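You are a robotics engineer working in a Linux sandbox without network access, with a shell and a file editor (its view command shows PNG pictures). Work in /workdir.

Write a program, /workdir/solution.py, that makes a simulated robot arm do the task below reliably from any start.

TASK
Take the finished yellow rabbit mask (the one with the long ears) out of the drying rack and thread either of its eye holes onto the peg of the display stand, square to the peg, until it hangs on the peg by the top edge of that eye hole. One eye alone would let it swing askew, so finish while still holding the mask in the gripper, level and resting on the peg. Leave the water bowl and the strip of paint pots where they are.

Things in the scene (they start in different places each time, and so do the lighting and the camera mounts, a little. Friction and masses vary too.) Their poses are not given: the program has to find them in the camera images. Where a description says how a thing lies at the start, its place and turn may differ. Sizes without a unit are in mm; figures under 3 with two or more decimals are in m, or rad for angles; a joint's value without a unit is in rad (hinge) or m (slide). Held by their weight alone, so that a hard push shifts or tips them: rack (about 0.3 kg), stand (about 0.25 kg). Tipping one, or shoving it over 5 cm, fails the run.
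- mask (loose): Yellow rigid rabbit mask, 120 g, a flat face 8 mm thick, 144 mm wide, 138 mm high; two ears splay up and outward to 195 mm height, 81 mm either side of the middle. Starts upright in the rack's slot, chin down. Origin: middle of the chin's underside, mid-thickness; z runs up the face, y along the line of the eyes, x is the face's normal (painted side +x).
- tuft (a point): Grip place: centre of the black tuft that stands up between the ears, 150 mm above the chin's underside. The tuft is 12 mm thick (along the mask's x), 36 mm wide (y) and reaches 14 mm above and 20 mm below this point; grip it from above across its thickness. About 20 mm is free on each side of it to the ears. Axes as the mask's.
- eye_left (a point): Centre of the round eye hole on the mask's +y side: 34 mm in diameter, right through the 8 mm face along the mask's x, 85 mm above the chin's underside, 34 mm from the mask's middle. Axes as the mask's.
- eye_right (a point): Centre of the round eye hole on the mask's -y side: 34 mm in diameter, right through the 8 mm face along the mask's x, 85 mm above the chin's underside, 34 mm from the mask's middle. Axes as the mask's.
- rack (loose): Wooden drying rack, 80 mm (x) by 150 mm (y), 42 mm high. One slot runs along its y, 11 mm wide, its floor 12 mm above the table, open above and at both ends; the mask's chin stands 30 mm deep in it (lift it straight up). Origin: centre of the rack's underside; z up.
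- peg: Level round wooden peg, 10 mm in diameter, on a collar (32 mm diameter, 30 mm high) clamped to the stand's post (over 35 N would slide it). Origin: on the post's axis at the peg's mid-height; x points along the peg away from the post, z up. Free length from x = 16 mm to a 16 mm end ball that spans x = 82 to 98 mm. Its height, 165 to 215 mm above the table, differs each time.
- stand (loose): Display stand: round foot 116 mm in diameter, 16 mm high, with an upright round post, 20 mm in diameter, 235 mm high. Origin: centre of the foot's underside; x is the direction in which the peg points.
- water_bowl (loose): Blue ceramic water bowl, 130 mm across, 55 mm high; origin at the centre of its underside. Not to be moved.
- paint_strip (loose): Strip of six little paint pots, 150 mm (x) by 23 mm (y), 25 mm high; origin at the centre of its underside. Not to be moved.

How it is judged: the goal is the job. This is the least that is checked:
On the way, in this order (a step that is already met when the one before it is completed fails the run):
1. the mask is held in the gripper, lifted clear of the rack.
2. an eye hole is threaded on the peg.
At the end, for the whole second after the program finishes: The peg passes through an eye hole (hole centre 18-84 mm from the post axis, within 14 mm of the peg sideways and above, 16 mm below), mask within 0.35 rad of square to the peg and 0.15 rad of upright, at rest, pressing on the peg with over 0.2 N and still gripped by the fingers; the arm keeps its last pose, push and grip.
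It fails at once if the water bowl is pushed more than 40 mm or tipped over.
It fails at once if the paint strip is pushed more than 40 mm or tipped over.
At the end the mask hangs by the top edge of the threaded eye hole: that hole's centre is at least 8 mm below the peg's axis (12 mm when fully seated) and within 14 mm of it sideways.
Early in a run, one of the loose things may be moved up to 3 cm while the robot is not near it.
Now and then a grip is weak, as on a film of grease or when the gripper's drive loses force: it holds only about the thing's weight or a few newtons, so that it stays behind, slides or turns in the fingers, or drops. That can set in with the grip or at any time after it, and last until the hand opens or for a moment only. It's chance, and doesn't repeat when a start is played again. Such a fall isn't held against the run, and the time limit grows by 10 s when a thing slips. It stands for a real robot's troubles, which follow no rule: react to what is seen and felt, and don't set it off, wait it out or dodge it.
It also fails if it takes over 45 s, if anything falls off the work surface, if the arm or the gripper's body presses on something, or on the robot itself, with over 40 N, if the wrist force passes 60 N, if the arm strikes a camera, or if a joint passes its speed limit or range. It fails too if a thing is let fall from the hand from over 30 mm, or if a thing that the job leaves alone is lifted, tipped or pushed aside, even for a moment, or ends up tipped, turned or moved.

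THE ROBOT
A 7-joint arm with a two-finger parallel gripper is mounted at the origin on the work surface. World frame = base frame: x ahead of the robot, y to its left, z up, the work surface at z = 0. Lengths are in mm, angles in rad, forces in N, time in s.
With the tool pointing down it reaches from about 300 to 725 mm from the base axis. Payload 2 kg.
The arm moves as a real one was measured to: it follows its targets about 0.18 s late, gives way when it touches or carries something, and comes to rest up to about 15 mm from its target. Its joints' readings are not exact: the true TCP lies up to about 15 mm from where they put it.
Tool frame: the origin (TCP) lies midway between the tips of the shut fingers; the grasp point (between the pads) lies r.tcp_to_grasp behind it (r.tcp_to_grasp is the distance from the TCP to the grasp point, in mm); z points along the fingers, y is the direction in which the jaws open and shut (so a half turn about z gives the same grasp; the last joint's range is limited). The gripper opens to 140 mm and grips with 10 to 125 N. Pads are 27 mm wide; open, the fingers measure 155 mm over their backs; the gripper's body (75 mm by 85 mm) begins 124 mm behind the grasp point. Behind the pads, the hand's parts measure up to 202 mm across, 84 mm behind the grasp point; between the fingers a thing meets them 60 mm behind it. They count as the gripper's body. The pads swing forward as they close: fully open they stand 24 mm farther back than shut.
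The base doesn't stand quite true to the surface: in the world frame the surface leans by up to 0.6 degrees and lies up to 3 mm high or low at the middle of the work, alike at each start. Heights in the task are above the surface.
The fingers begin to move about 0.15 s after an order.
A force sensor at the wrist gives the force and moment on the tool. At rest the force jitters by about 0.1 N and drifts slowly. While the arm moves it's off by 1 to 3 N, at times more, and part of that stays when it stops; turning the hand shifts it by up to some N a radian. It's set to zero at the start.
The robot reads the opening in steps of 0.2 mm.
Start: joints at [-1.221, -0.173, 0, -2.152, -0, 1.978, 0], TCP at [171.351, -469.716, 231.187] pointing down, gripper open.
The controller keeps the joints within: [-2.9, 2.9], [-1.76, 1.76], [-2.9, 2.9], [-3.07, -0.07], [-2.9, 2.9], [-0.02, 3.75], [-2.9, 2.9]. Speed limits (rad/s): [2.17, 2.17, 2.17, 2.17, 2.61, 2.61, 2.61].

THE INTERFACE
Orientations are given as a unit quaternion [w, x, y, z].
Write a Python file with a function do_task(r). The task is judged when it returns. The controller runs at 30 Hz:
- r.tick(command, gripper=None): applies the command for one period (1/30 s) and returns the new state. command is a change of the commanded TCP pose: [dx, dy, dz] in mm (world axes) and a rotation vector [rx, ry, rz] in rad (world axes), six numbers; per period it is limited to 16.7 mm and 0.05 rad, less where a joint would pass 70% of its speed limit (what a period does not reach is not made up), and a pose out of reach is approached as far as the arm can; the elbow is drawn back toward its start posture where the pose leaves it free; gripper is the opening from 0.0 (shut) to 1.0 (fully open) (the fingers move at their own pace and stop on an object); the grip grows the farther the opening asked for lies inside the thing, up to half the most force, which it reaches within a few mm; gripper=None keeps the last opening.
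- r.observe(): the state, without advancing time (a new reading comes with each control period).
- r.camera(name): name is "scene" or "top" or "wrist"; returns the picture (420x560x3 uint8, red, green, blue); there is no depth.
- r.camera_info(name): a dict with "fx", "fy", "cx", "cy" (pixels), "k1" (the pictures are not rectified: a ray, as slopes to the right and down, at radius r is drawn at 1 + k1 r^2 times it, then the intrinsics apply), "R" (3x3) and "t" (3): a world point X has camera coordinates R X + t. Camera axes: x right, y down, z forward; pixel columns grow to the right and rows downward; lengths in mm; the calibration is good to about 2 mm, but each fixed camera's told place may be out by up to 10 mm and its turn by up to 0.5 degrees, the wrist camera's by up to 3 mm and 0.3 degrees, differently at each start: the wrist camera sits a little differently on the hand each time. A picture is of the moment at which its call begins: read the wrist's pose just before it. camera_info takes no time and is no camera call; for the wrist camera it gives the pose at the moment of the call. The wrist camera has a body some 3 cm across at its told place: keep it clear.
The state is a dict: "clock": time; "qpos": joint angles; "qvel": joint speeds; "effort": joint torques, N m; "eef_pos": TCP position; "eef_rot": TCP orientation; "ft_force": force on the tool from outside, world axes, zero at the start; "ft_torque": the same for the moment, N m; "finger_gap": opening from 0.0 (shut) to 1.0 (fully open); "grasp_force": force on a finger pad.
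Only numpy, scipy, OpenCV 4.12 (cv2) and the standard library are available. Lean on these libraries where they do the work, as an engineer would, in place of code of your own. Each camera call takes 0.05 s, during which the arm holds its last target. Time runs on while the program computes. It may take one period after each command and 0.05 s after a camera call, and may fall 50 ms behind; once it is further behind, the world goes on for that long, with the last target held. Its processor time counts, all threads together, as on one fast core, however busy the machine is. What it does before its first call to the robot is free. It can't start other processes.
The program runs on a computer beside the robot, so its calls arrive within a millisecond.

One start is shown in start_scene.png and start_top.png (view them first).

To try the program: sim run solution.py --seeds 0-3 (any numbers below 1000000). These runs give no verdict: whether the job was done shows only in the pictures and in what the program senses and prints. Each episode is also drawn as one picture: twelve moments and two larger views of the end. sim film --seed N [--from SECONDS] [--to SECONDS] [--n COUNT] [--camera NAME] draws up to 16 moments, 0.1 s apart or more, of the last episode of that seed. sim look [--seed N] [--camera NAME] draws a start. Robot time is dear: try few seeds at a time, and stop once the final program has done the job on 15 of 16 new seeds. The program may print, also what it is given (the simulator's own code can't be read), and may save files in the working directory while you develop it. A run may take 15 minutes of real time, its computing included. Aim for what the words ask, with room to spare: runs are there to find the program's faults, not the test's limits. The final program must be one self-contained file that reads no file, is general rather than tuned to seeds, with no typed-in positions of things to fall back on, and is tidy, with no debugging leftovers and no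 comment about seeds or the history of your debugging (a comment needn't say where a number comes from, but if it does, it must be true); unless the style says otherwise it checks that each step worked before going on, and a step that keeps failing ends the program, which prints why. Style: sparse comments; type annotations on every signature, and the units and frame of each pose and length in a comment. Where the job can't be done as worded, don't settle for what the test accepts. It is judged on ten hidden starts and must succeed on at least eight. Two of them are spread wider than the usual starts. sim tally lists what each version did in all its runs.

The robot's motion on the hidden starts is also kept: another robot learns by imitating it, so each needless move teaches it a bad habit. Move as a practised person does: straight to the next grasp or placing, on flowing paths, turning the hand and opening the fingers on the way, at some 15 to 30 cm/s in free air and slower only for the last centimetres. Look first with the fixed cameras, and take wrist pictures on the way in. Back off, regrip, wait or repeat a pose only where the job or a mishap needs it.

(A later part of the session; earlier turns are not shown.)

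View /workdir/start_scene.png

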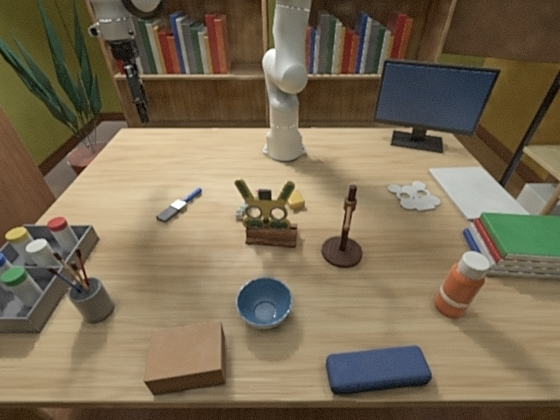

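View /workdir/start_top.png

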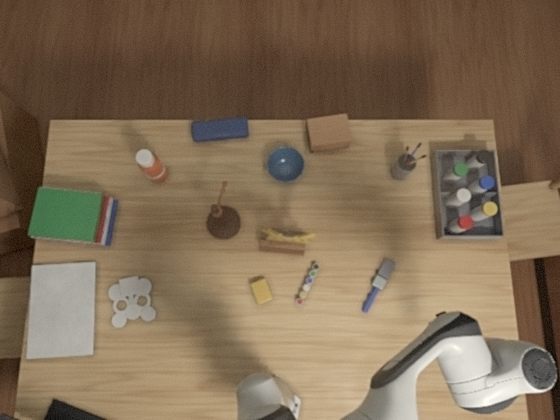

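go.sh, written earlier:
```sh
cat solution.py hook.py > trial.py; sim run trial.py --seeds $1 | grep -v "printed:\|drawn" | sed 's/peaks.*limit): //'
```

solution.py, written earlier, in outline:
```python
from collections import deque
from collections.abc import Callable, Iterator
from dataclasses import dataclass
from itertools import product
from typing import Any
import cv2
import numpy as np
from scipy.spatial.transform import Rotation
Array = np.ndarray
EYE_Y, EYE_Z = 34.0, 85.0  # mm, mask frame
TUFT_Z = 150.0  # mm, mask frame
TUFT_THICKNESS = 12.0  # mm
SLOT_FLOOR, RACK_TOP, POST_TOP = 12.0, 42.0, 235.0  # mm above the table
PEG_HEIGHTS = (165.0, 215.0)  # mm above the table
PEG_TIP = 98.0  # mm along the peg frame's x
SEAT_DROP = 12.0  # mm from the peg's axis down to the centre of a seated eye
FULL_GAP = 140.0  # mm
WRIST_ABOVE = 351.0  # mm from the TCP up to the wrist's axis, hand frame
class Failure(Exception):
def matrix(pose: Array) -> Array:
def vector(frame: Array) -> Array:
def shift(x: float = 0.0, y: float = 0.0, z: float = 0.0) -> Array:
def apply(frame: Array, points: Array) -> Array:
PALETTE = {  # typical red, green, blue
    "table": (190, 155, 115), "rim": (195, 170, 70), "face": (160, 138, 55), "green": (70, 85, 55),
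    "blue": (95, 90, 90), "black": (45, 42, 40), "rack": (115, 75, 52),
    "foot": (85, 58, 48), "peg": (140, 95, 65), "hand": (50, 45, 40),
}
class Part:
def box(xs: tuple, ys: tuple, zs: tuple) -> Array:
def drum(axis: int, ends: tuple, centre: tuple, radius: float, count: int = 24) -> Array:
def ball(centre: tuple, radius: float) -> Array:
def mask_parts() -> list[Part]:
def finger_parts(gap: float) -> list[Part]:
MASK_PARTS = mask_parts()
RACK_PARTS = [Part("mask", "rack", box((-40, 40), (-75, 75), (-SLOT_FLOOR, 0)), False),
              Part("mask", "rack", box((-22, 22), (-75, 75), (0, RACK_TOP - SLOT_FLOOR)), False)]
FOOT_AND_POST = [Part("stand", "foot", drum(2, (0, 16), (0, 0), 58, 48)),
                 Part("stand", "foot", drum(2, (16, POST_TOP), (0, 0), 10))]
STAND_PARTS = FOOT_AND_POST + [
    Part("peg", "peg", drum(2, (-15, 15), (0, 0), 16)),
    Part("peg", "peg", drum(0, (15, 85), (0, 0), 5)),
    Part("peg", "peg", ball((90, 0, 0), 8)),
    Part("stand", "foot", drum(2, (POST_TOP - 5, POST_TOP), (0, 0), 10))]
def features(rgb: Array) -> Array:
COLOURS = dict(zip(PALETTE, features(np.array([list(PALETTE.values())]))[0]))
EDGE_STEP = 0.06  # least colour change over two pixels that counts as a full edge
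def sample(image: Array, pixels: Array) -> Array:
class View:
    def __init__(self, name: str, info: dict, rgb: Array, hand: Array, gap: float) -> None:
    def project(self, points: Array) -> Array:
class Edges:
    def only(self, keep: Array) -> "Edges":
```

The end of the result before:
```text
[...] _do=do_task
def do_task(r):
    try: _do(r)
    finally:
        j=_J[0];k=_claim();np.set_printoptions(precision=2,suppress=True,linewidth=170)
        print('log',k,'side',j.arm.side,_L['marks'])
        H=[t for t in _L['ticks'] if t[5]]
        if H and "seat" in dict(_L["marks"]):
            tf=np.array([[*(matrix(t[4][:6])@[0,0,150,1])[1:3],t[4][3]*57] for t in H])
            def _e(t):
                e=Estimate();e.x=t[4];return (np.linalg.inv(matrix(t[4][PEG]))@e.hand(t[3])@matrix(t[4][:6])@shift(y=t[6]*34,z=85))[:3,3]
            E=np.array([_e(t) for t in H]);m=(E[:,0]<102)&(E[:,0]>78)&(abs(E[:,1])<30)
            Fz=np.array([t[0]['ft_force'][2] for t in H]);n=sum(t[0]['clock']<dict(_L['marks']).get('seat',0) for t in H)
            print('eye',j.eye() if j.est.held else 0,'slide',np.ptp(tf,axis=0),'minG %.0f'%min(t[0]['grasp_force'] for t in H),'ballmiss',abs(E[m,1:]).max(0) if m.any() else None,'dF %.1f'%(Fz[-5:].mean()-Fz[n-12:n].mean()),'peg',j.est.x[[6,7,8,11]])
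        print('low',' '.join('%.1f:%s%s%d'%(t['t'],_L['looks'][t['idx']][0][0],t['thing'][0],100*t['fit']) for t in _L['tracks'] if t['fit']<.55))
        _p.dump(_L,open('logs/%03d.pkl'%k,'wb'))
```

```bash
cd /workdir && sh go.sh 200-207
```

```text
seed 200: ran (12.13 s, 0.33 s of it while the program computed)
  {'wrist_N': 3.02, 'joint_speed': 0.43}
    log 35 side -1 [('survey', 0.0), ('approach', 0.05), ('grasp', 3.58), ('lift', 5.05), ('carry', 5.55), ('thread', 8.1), ('seat', 9.37), ('verify', 10.83)]
    eye [ 47.83   0.1  -11.4    0.    -0.01  -0.  ] slide [1.31 3.4  0.3 ] minG 62 ballmiss [2.5 0.9] dF 2.8 peg [ 517.26 -141.77  212.49   -0.1 ]
    low 
seed 201: ran (12.46 s, 0.57 s of it while the program computed)
  {'wrist_N': 3.35, 'joint_speed': 0.35}
    log 33 side -1 [('survey', 0.0), ('approach', 0.05), ('grasp', 3.86), ('lift', 5.31), ('carry', 5.81), ('thread', 8.36), ('seat', 9.62), ('verify', 11.16)]
    eye [ 46.91   0.49 -12.28  -0.    -0.     0.  ] slide [0.43 2.35 0.38] minG 62 ballmiss [1.75 1.63] dF 2.6 peg [ 556.05 -251.63  167.65    0.03]
    low 
seed 202: ran (12.92 s, 0.34 s of it while the program computed)
  {'wrist_N': 3.64, 'joint_speed': 0.39}
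    log 34 side -1 [('survey', 0.0), ('approach', 0.05), ('grasp', 3.76), ('lift', 5.22), ('carry', 5.72), ('thread', 8.49), ('seat', 9.78), ('verify', 11.62)]
    eye [ 49.39   1.42 -12.31  -0.    -0.     0.01] slide [1.25 3.04 0.75] minG 62 ballmiss [2.84 2.31] dF 2.3 peg [ 460.71 -311.6   184.63    0.28]
    low 
seed 203: ran (15.12 s, 0.3 s of it while the program computed)
  {'wrist_N': 6.1, 'joint_speed': 0.54}
    Slip: the mask left the fingers.
    log 37 side -1 [('survey', 0.0), ('approach', 0.05), ('grasp', 3.72), ('lift', 5.27), ('carry', 5.77), ("Slip('the mask left the fingers')", 6.07), ('let_go', 6.07), ('grasp', 6.67), ('lift', 8.07), ('carry', 8.65), ('thread', 11.4), ('seat', 12.68), ('verify', 13.82)]
    eye [47.16 -0.65 -9.87 -0.   -0.    0.  ] slide [2.49 3.98 0.74] minG 0 ballmiss [2.84 2.17] dF 2.9 peg [603.64 -52.66 208.52  -0.04]
    low 6.0:sm27
seed 204: ran (13.61 s, 0.38 s of it while the program computed)
  {'wrist_N': 3.04, 'joint_speed': 0.33}
    log 36 side -1 [('survey', 0.0), ('approach', 0.05), ('grasp', 4.26), ('lift', 5.76), ('carry', 6.26), ('thread', 9.81), ('seat', 11.06), ('verify', 12.26)]
    eye [ 49.24   1.18 -12.87  -0.    -0.01   0.  ] slide [0.58 2.79 1.09] minG 62 ballmiss [1.41 2.09] dF 3.1 peg [ 478.42 -312.98  177.94   -0.19]
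    low 
seed 205: ran (12.94 s, 0.41 s of it while the program computed)
  {'wrist_N': 2.57, 'joint_speed': 0.47}
    log 38 side -1 [('survey', 0.0), ('approach', 0.05), ('grasp', 3.62), ('lift', 5.08), ('carry', 5.58), ('thread', 8.44), ('seat', 9.76), ('verify', 11.64)]
    eye [ 48.47   0.92 -11.65  -0.    -0.    -0.  ] slide [1.03 5.58 1.51] minG 62 ballmiss [4.74 3.03] dF 2.7 peg [ 585.54 -340.93  209.83   -0.33]
    low 
seed 206: ran (13.27 s, 0.33 s of it while the program computed)
  {'wrist_N': 3.13, 'joint_speed': 0.29}
    log 39 side -1 [('survey', 0.0), ('approach', 0.05), ('grasp', 3.84), ('lift', 5.36), ('carry', 5.86), ('thread', 9.01), ('seat', 10.29), ('verify', 11.93)]
    eye [ 49.27   1.72 -11.54   0.    -0.     0.01] slide [0.84 2.91 0.32] minG 62 ballmiss [1.2  1.11] dF 3.4 peg [ 490.14 -326.34  171.48    0.29]
    low 
seed 207: ran (11.78 s, 0.4 s of it while the program computed)
  {'wrist_N': 3.16, 'joint_speed': 0.33}
    log 40 side -1 [('survey', 0.0), ('approach', 0.05), ('grasp', 3.48), ('lift', 4.92), ('carry', 5.42), ('thread', 7.57), ('seat', 8.88), ('verify', 10.48)]
    eye [ 48.32   0.21 -11.35  -0.    -0.01   0.  ] slide [1.88 4.76 1.76] minG 62 ballmiss [2.12 0.77] dF 2.9 peg [ 462.05 -119.21  194.14   -0.18]
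    low 5.2:sm46
8 run
```

```bash
cd /workdir && sim run solution.py --seeds 208-215; ls *.png | tail -30
```

```text
seed 208: ran (11.89 s, 0.41 s of it while the program computed)
  peaks (forces smoothed over 0.04 s; joint_speed as a share of its limit): {'wrist_N': 3.13, 'joint_speed': 0.57}
seed 209: ran (11.08 s, 0.53 s of it while the program computed)
  peaks (forces smoothed over 0.04 s; joint_speed as a share of its limit): {'wrist_N': 3.36, 'joint_speed': 0.47}
seed 210: ran (11.38 s, 0.42 s of it while the program computed)
  peaks (forces smoothed over 0.04 s; joint_speed as a share of its limit): {'wrist_N': 3.31, 'joint_speed': 0.36}
seed 211: ran (12.61 s, 0.33 s of it while the program computed)
  peaks (forces smoothed over 0.04 s; joint_speed as a share of its limit): {'wrist_N': 2.86, 'joint_speed': 0.27}
seed 212: ran (11.71 s, 0.39 s of it while the program computed)
  peaks (forces smoothed over 0.04 s; joint_speed as a share of its limit): {'wrist_N': 2.86, 'joint_speed': 0.5}
seed 213: ran (11.61 s, 0.41 s of it while the program computed)
  peaks (forces smoothed over 0.04 s; joint_speed as a share of its limit): {'wrist_N': 3.06, 'joint_speed': 0.4}
seed 214: ran (12.94 s, 0.41 s of it while the program computed)
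  peaks (forces smoothed over 0.04 s; joint_speed as a share of its limit): {'wrist_N': 3.29, 'joint_speed': 0.41}
seed 215: ran (12.98 s, 0.42 s of it while the program computed)
  peaks (forces smoothed over 0.04 s; joint_speed as a share of its limit): {'wrist_N': 3.66, 'joint_speed': 0.27}
seed 208 drawn, picture: /workdir/pics/film_76_208.png
seed 209 drawn, picture: /workdir/pics/film_76_209.png
seed 210 drawn, picture: /workdir/pics/film_76_210.png
seed 211 drawn, picture: /workdir/pics/film_76_211.png
seed 212 drawn, picture: /workdir/pics/film_76_212.png
seed 213 drawn, picture: /workdir/pics/film_76_213.png
seed 214 drawn, picture: /workdir/pics/film_76_214.png
seed 215 drawn, picture: /workdir/pics/film_76_215.png
8 run
m_scene0.png
m_scene1.png
m_top0.png
m_top1.png
start_scene.png
start_top.png
z.png
z2.png
```

View /workdir/pics/film_76_208.png

```bash
cd /workdir && ls pics | grep -E "_20[0-9]|_21[0-9]"; python3 -c "
import cv2;print(cv2.imread('pics/film_76_208.png').shape)"; sim tally
```

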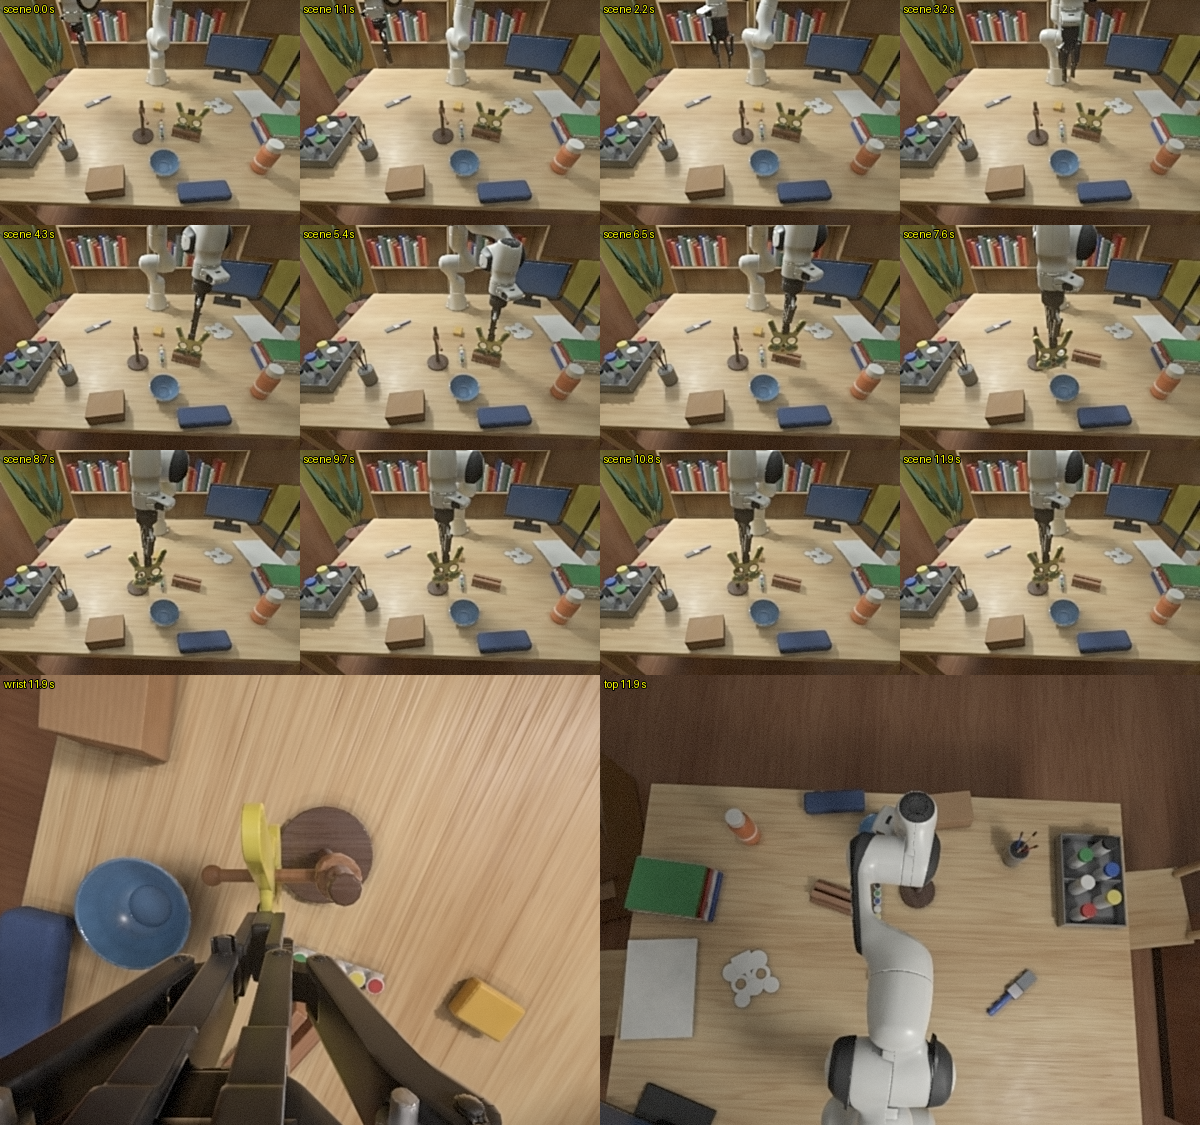

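```text
film_68_200.png
film_68_201.png
film_68_202.png
film_68_203.png
film_68_204.png
film_68_205.png
film_68_206.png
film_68_207.png
film_76_208.png
film_76_209.png
film_76_210.png
film_76_211.png
film_76_212.png
film_76_213.png
film_76_214.png
film_76_215.png
(1125, 1200, 3)
versions 1-5: 34 runs
version 6, trial.py: 16 runs, on seeds 100-115; peak wrist force 5 N, highest fall 0 mm, largest shift of a thing to be left alone 0 mm
version 7, trial.py: 1 runs, on seeds 103; peak wrist force 3 N, highest fall 0 mm, largest shift of a thing to be left alone 0 mm
version 8, trial.py: 1 runs, on seeds 109; peak wrist force 3 N, highest fall 0 mm, largest shift of a thing to be left alone 0 mm
version 9, trial.py: 1 runs, on seeds 110; peak wrist force 4 N, highest fall 0 mm, largest shift of a thing to be left alone 0 mm
version 10, trial.py: 1 runs, on seeds 103; peak wrist force 3 N, highest fall 0 mm, largest shift of a thing to be left alone 0 mm
version 11, trial.py: 1 runs, on seeds 106; peak wrist force 3 N, highest fall 0 mm, largest shift of a thing to be left alone 0 mm
version 12, trial.py: 1 runs, on seeds 104; peak wrist force 3 N, highest fall 78 mm, largest shift of a thing to be left alone 3 mm
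version 13, trial.py: 1 runs, on seeds 106; peak wrist force 3 N, highest fall 0 mm, largest shift of a thing to be left alone 0 mm
version 14, trial.py: 2 runs, on seeds 101-102; peak wrist force 4 N, highest fall 0 mm, largest shift of a thing to be left alone 0 mm
version 15, trial.py: 1 runs, on seeds 106; peak wrist force 3 N, highest fall 0 mm, largest shift of a thing to be left alone 0 mm
version 16, trial.py: 8 runs, on seeds 200-207; peak wrist force 6 N, highest fall 0 mm, largest shift of a thing to be left alone 0 mm
version 17, solution.py as it stands: 8 runs, on seeds 208-215; peak wrist force 4 N, highest fall 0 mm, largest shift of a thing to be left alone 0 mm
```

```bash
cd /workdir && python3 -c "
import cv2,glob,numpy as np
t=[]
for s in range(200,216):
    im=cv2.imread(glob.glob(f'pics/film_*_{s}.png')[0])[675+90:675+310,150:450].copy()
    im=cv2.resize(im,None,fx=1.25,fy=1.25);cv2.putText(im,str(s),(5,20),0,.7,(0,0,255),2);t.append(im)
cv2.imwrite('z.png',np.vstack([np.hstack(t[i:i+4]) for i in range(0,16,4)]))"
```

View /workdir/z.png

View /workdir/pics/film_68_203.png

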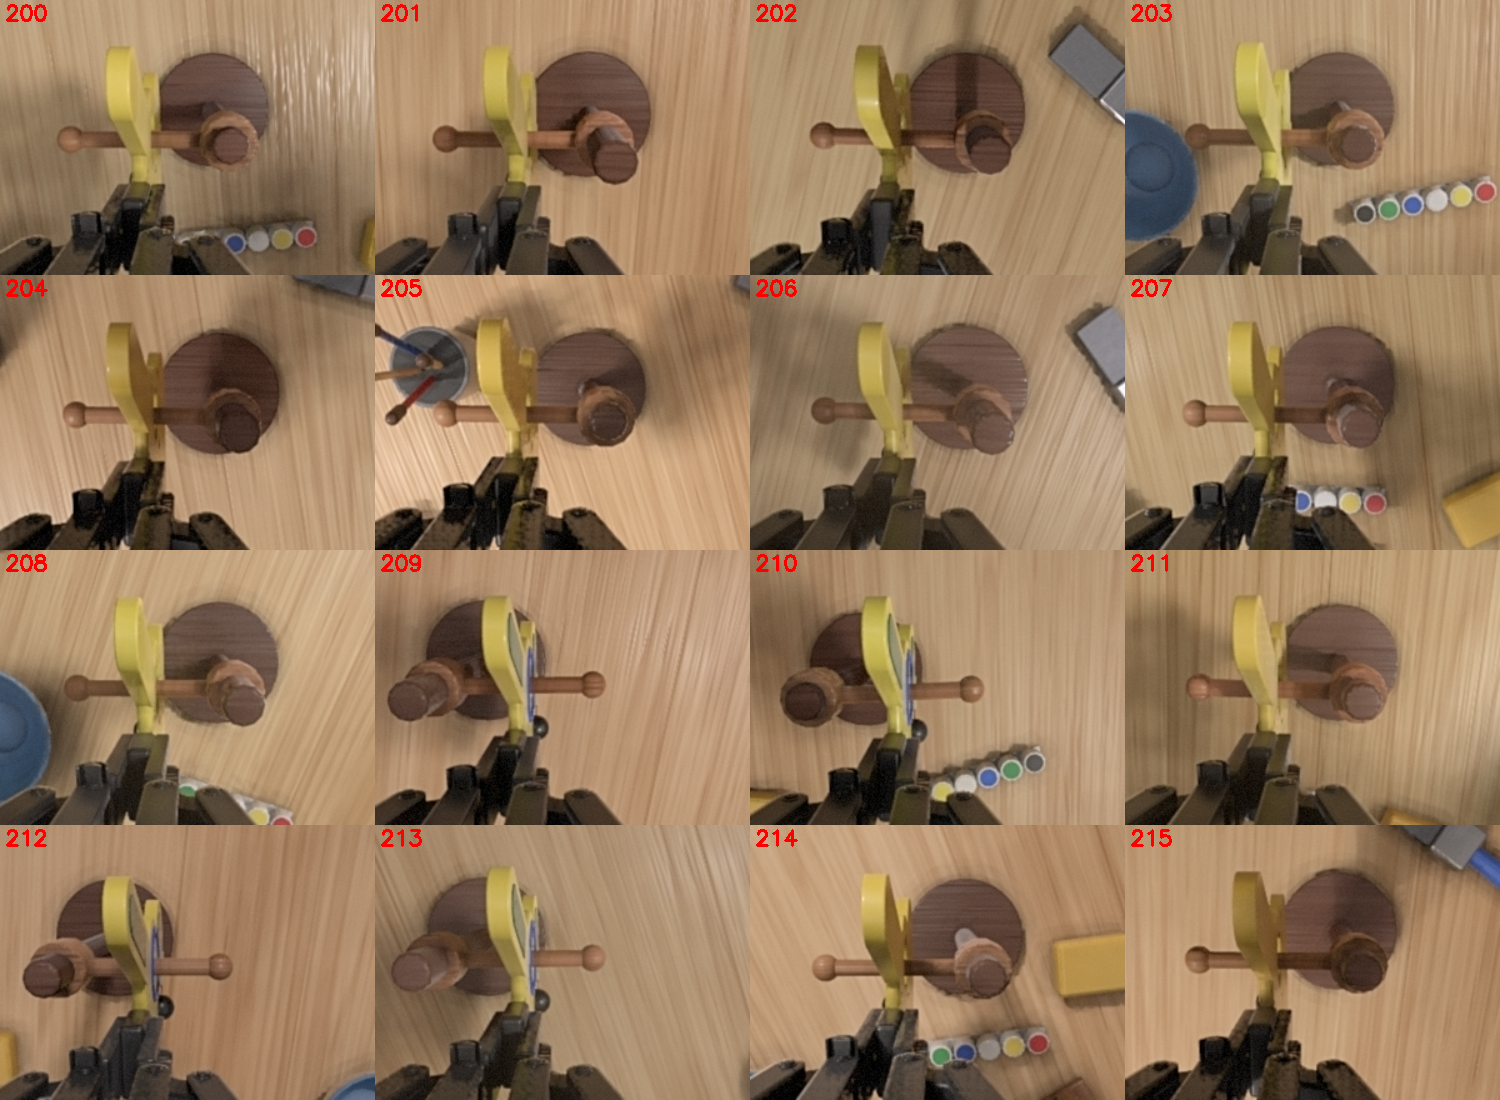

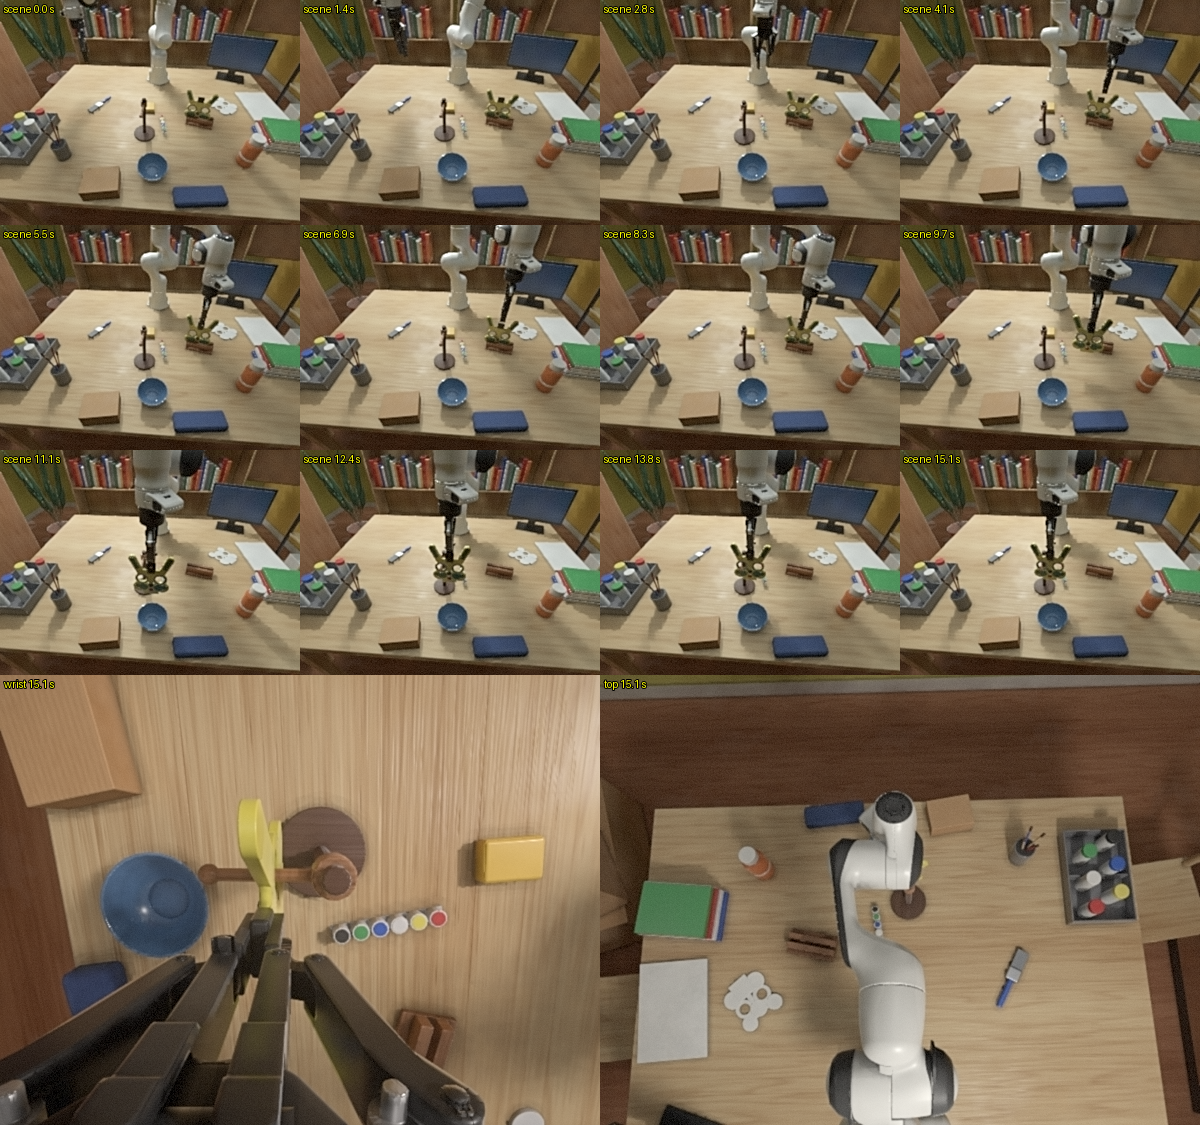

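```bash
cd /workdir && sim film --seed 205 --from 7.2 --to 9.4 --n 12 --camera wrist; python3 - <<'E'
import pickle,numpy as np
L=pickle.load(open('logs/038.pkl','rb'))
np.set_printoptions(precision=2,suppress=True)
for t in L['ticks'][::4]:
    s=t[0]
    if 6.5<s['clock']<10: print(round(s['clock'],2),np.array(s['eef_pos']),np.array(s['ft_force']),np.array(s['ft_torque']))
E
```

```text
picture: /workdir/pics/part_0_205.png
6.51 [653.7  -46.41 226.25] [-1.75  1.1  -1.23] [ 0.01  0.13 -0.07]
6.69 [673.99 -87.23 229.25] [-1.86  3.23 -1.75] [ 0.17  0.26 -0.09]
6.88 [ 698.12 -131.59  235.03] [-2.06  2.4  -1.12] [ 0.08  0.23 -0.09]
7.06 [ 718.07 -177.33  239.43] [-2.28  1.23 -0.75] [-0.06  0.22 -0.09]
7.19 [ 730.24 -206.15  241.86] [-1.97  2.74 -2.48] [ 0.19  0.37 -0.08]
7.38 [ 746.71 -245.62  246.68] [-1.51  1.18 -0.57] [-0.    0.27 -0.09]
7.56 [ 752.95 -274.54  245.94] [-0.04  1.2  -1.76] [-0.02  0.33 -0.09]
7.69 [ 750.9  -293.38  245.66] [-0.67  2.27 -1.65] [ 0.14  0.3  -0.06]
7.88 [ 740.88 -321.67  247.73] [-1.81  1.52 -0.64] [-0.01  0.41 -0.11]
8.01 [ 734.44 -336.47  249.12] [-2.07  1.01 -0.98] [ 0.06  0.39 -0.09]
8.19 [ 727.47 -348.7   253.24] [-1.7   1.91 -0.78] [ 0.13  0.3  -0.08]
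8.38 [ 715.48 -355.43  254.23] [-2.24  1.91 -0.84] [ 0.09  0.41 -0.09]
8.51 [ 710.03 -356.04  253.98] [-1.95  2.05 -1.02] [ 0.08  0.39 -0.08]
8.69 [ 706.89 -354.48  252.61] [-1.54  1.74 -1.22] [ 0.09  0.26 -0.07]
8.82 [ 702.02 -352.06  251.25] [-1.57  2.08 -1.33] [ 0.09  0.23 -0.08]
9.01 [ 690.88 -346.65  250.78] [-0.87  1.86 -1.52] [ 0.06  0.17 -0.07]
9.19 [ 677.43 -340.14  251.28] [-2.3   1.47 -0.98] [ 0.03  0.14 -0.06]
9.32 [ 667.7  -336.01  252.06] [-2.39  1.93 -1.06] [ 0.05  0.11 -0.06]
9.51 [ 661.74 -335.8   252.4 ] [-1.36  2.2  -1.14] [-0.03 -0.02 -0.08]
9.69 [ 655.43 -335.06  249.96] [-1.51  1.84 -1.26] [-0.03  0.01 -0.07]
9.82 [ 650.42 -333.66  247.78] [-1.55  1.7  -1.13] [-0.02 -0.01 -0.07]
```

View /workdir/pics/part_0_205.png

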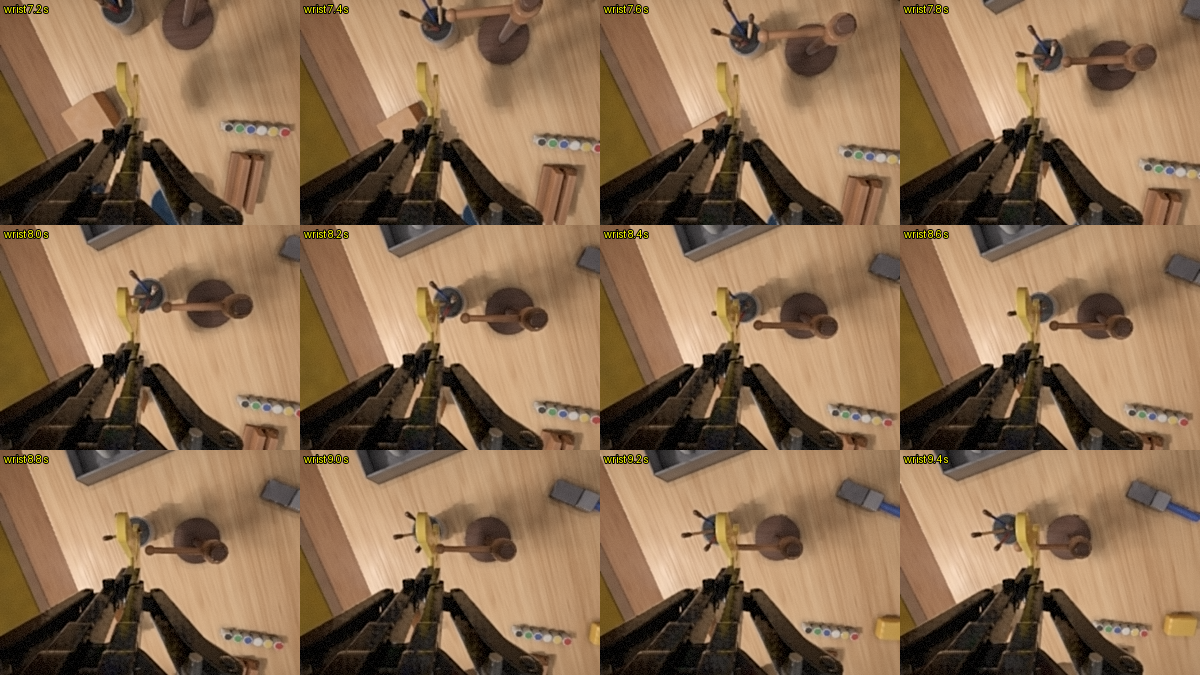

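```bash
cd /workdir && python3 - <<'E'
import pickle,numpy as np,cv2
L=pickle.load(open('logs/038.pkl','rb'))
ts={}
for t in L['tracks']: ts.setdefault(t['idx'],t['t'])
W=[i for i,l in enumerate(L['looks']) if l[0]=='wrist' and ts.get(i,0)>7.2]
print([(i,round(ts[i],2)) for i in W])
sel=[W[0],W[1],W[2],W[-1]]
ims=[cv2.resize(L['looks'][i][2][:260,150:430,::-1],None,fx=2,fy=2,interpolation=cv2.INTER_CUBIC) for i in sel]
S=[i for i,l in enumerate(L['looks']) if l[0]=='scene' and ts.get(i,0)>7.5][:4]
print(sel,[(i,round(ts[i],2)) for i in S])
cv2.imwrite('z.png',np.vstack([np.hstack(ims[:2]),np.hstack(ims[2:])]))
cv2.imwrite('z2.png',np.hstack([cv2.resize(L['looks'][i][2][140:350,80:260,::-1],None,fx=2.2,fy=2.2,interpolation=cv2.INTER_CUBIC) for i in [0]+S[:3]]))
E
```

View /workdir/z.png

View /workdir/z2.png

```text
[(16, 7.44), (18, 8.01), (20, 8.54), (22, 9.07), (24, 9.61), (26, 10.14), (28, 10.68), (30, 11.21)]
[16, 18, 20, 30] [(17, 7.76), (19, 8.29), (21, 8.82), (23, 9.36)]
```

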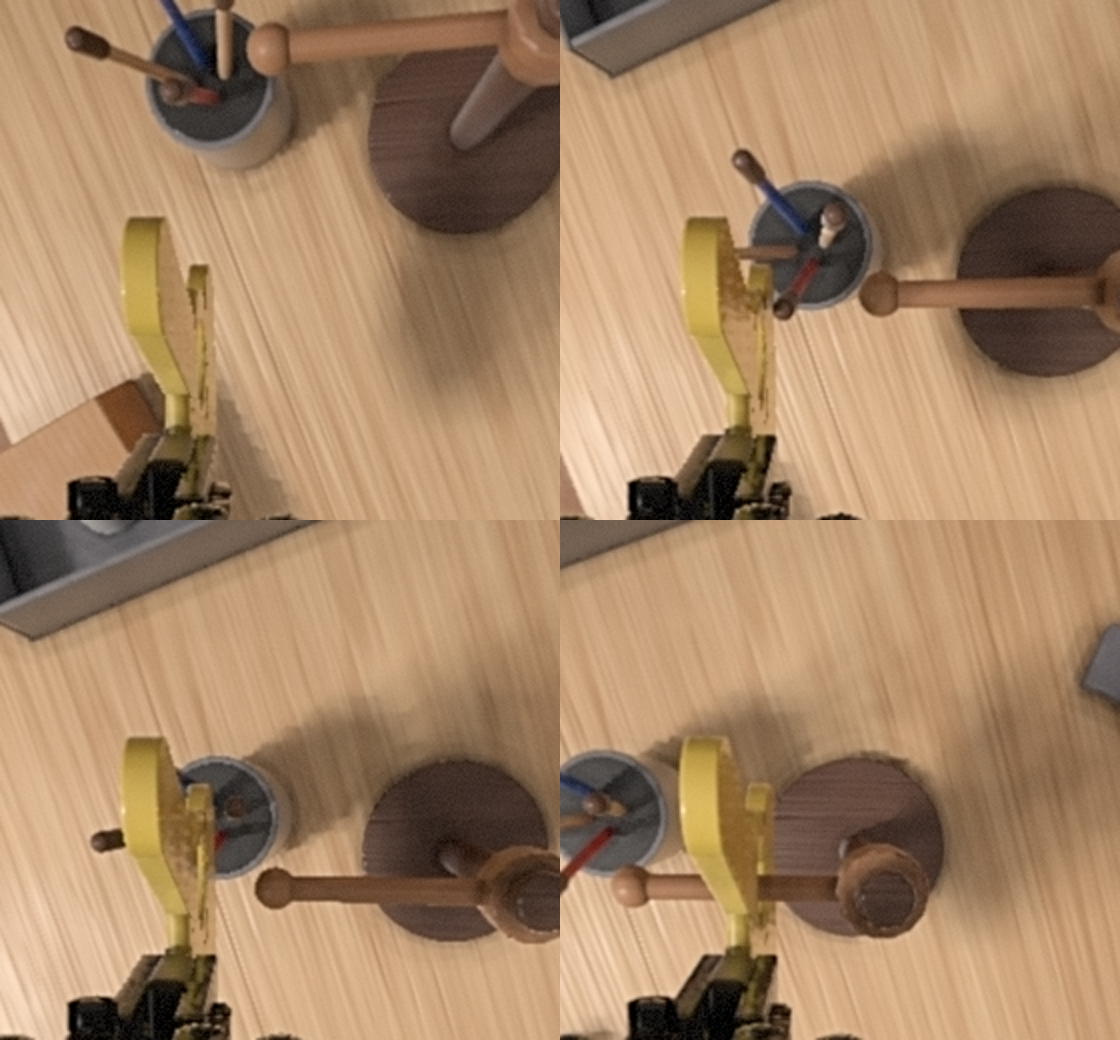

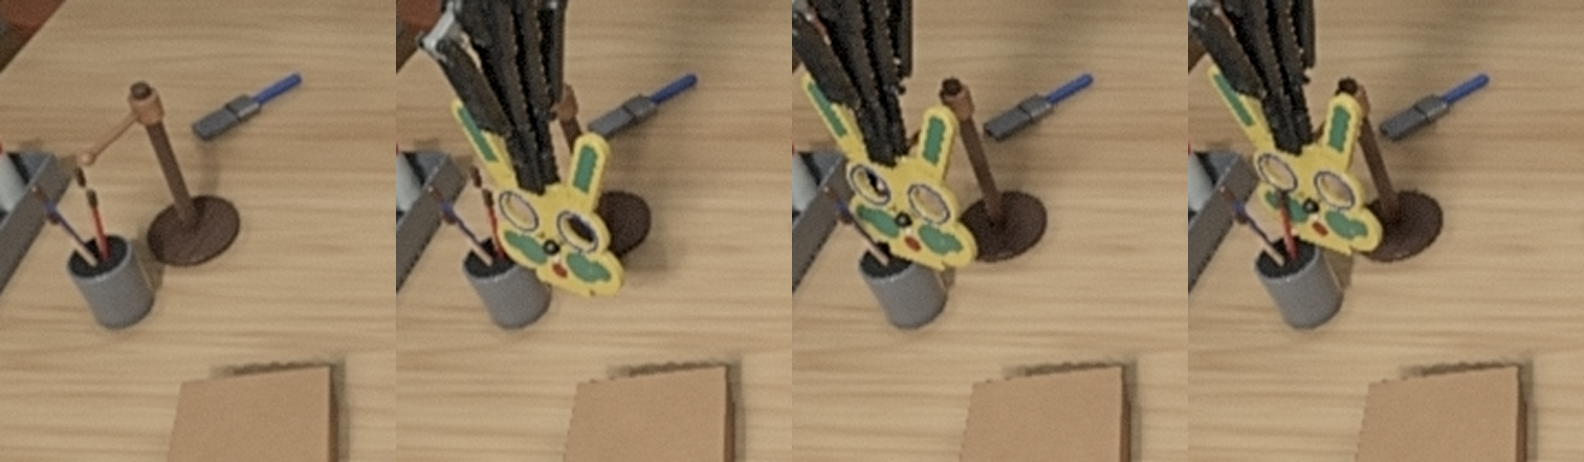

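```bash
cd /workdir && python3 - <<'E'
import pickle,numpy as np
from solution import *
L=pickle.load(open('logs/038.pkl','rb'))
x=L['tracks'][-1]['x'];e=Estimate();e.x=x;e.held=True
A=np.zeros((3,3));b=np.zeros(3)
for i,(u,v) in ((16,(236,46)),(18,(262.5,154))):
    V=View(*L['looks'][i]);I=V.info
    xi=[t for t in L['tracks'] if t['idx']==i][-1]['x']
    T=np.linalg.inv(e.to_camera(xi,V)['peg'])
    d=np.array([(u-I['cx'])/I['fx'],(v-I['cy'])/I['fy']]);d/=1+I['k1']*d@d
    d=T[:3,:3]@np.r_[d,1];d/=np.linalg.norm(d);P=np.eye(3)-np.outer(d,d);A+=P;b+=P@T[:3,3]
print('red brush tip in peg frame',np.linalg.solve(A,b).round(0),'peg z',x[8])
E
rm -rf __pycache__; python3 -m pyflakes solution.py 2>&1 | head -3
```

```text
red brush tip in peg frame [132.   6. -24.] peg z 209.83040963367708
```

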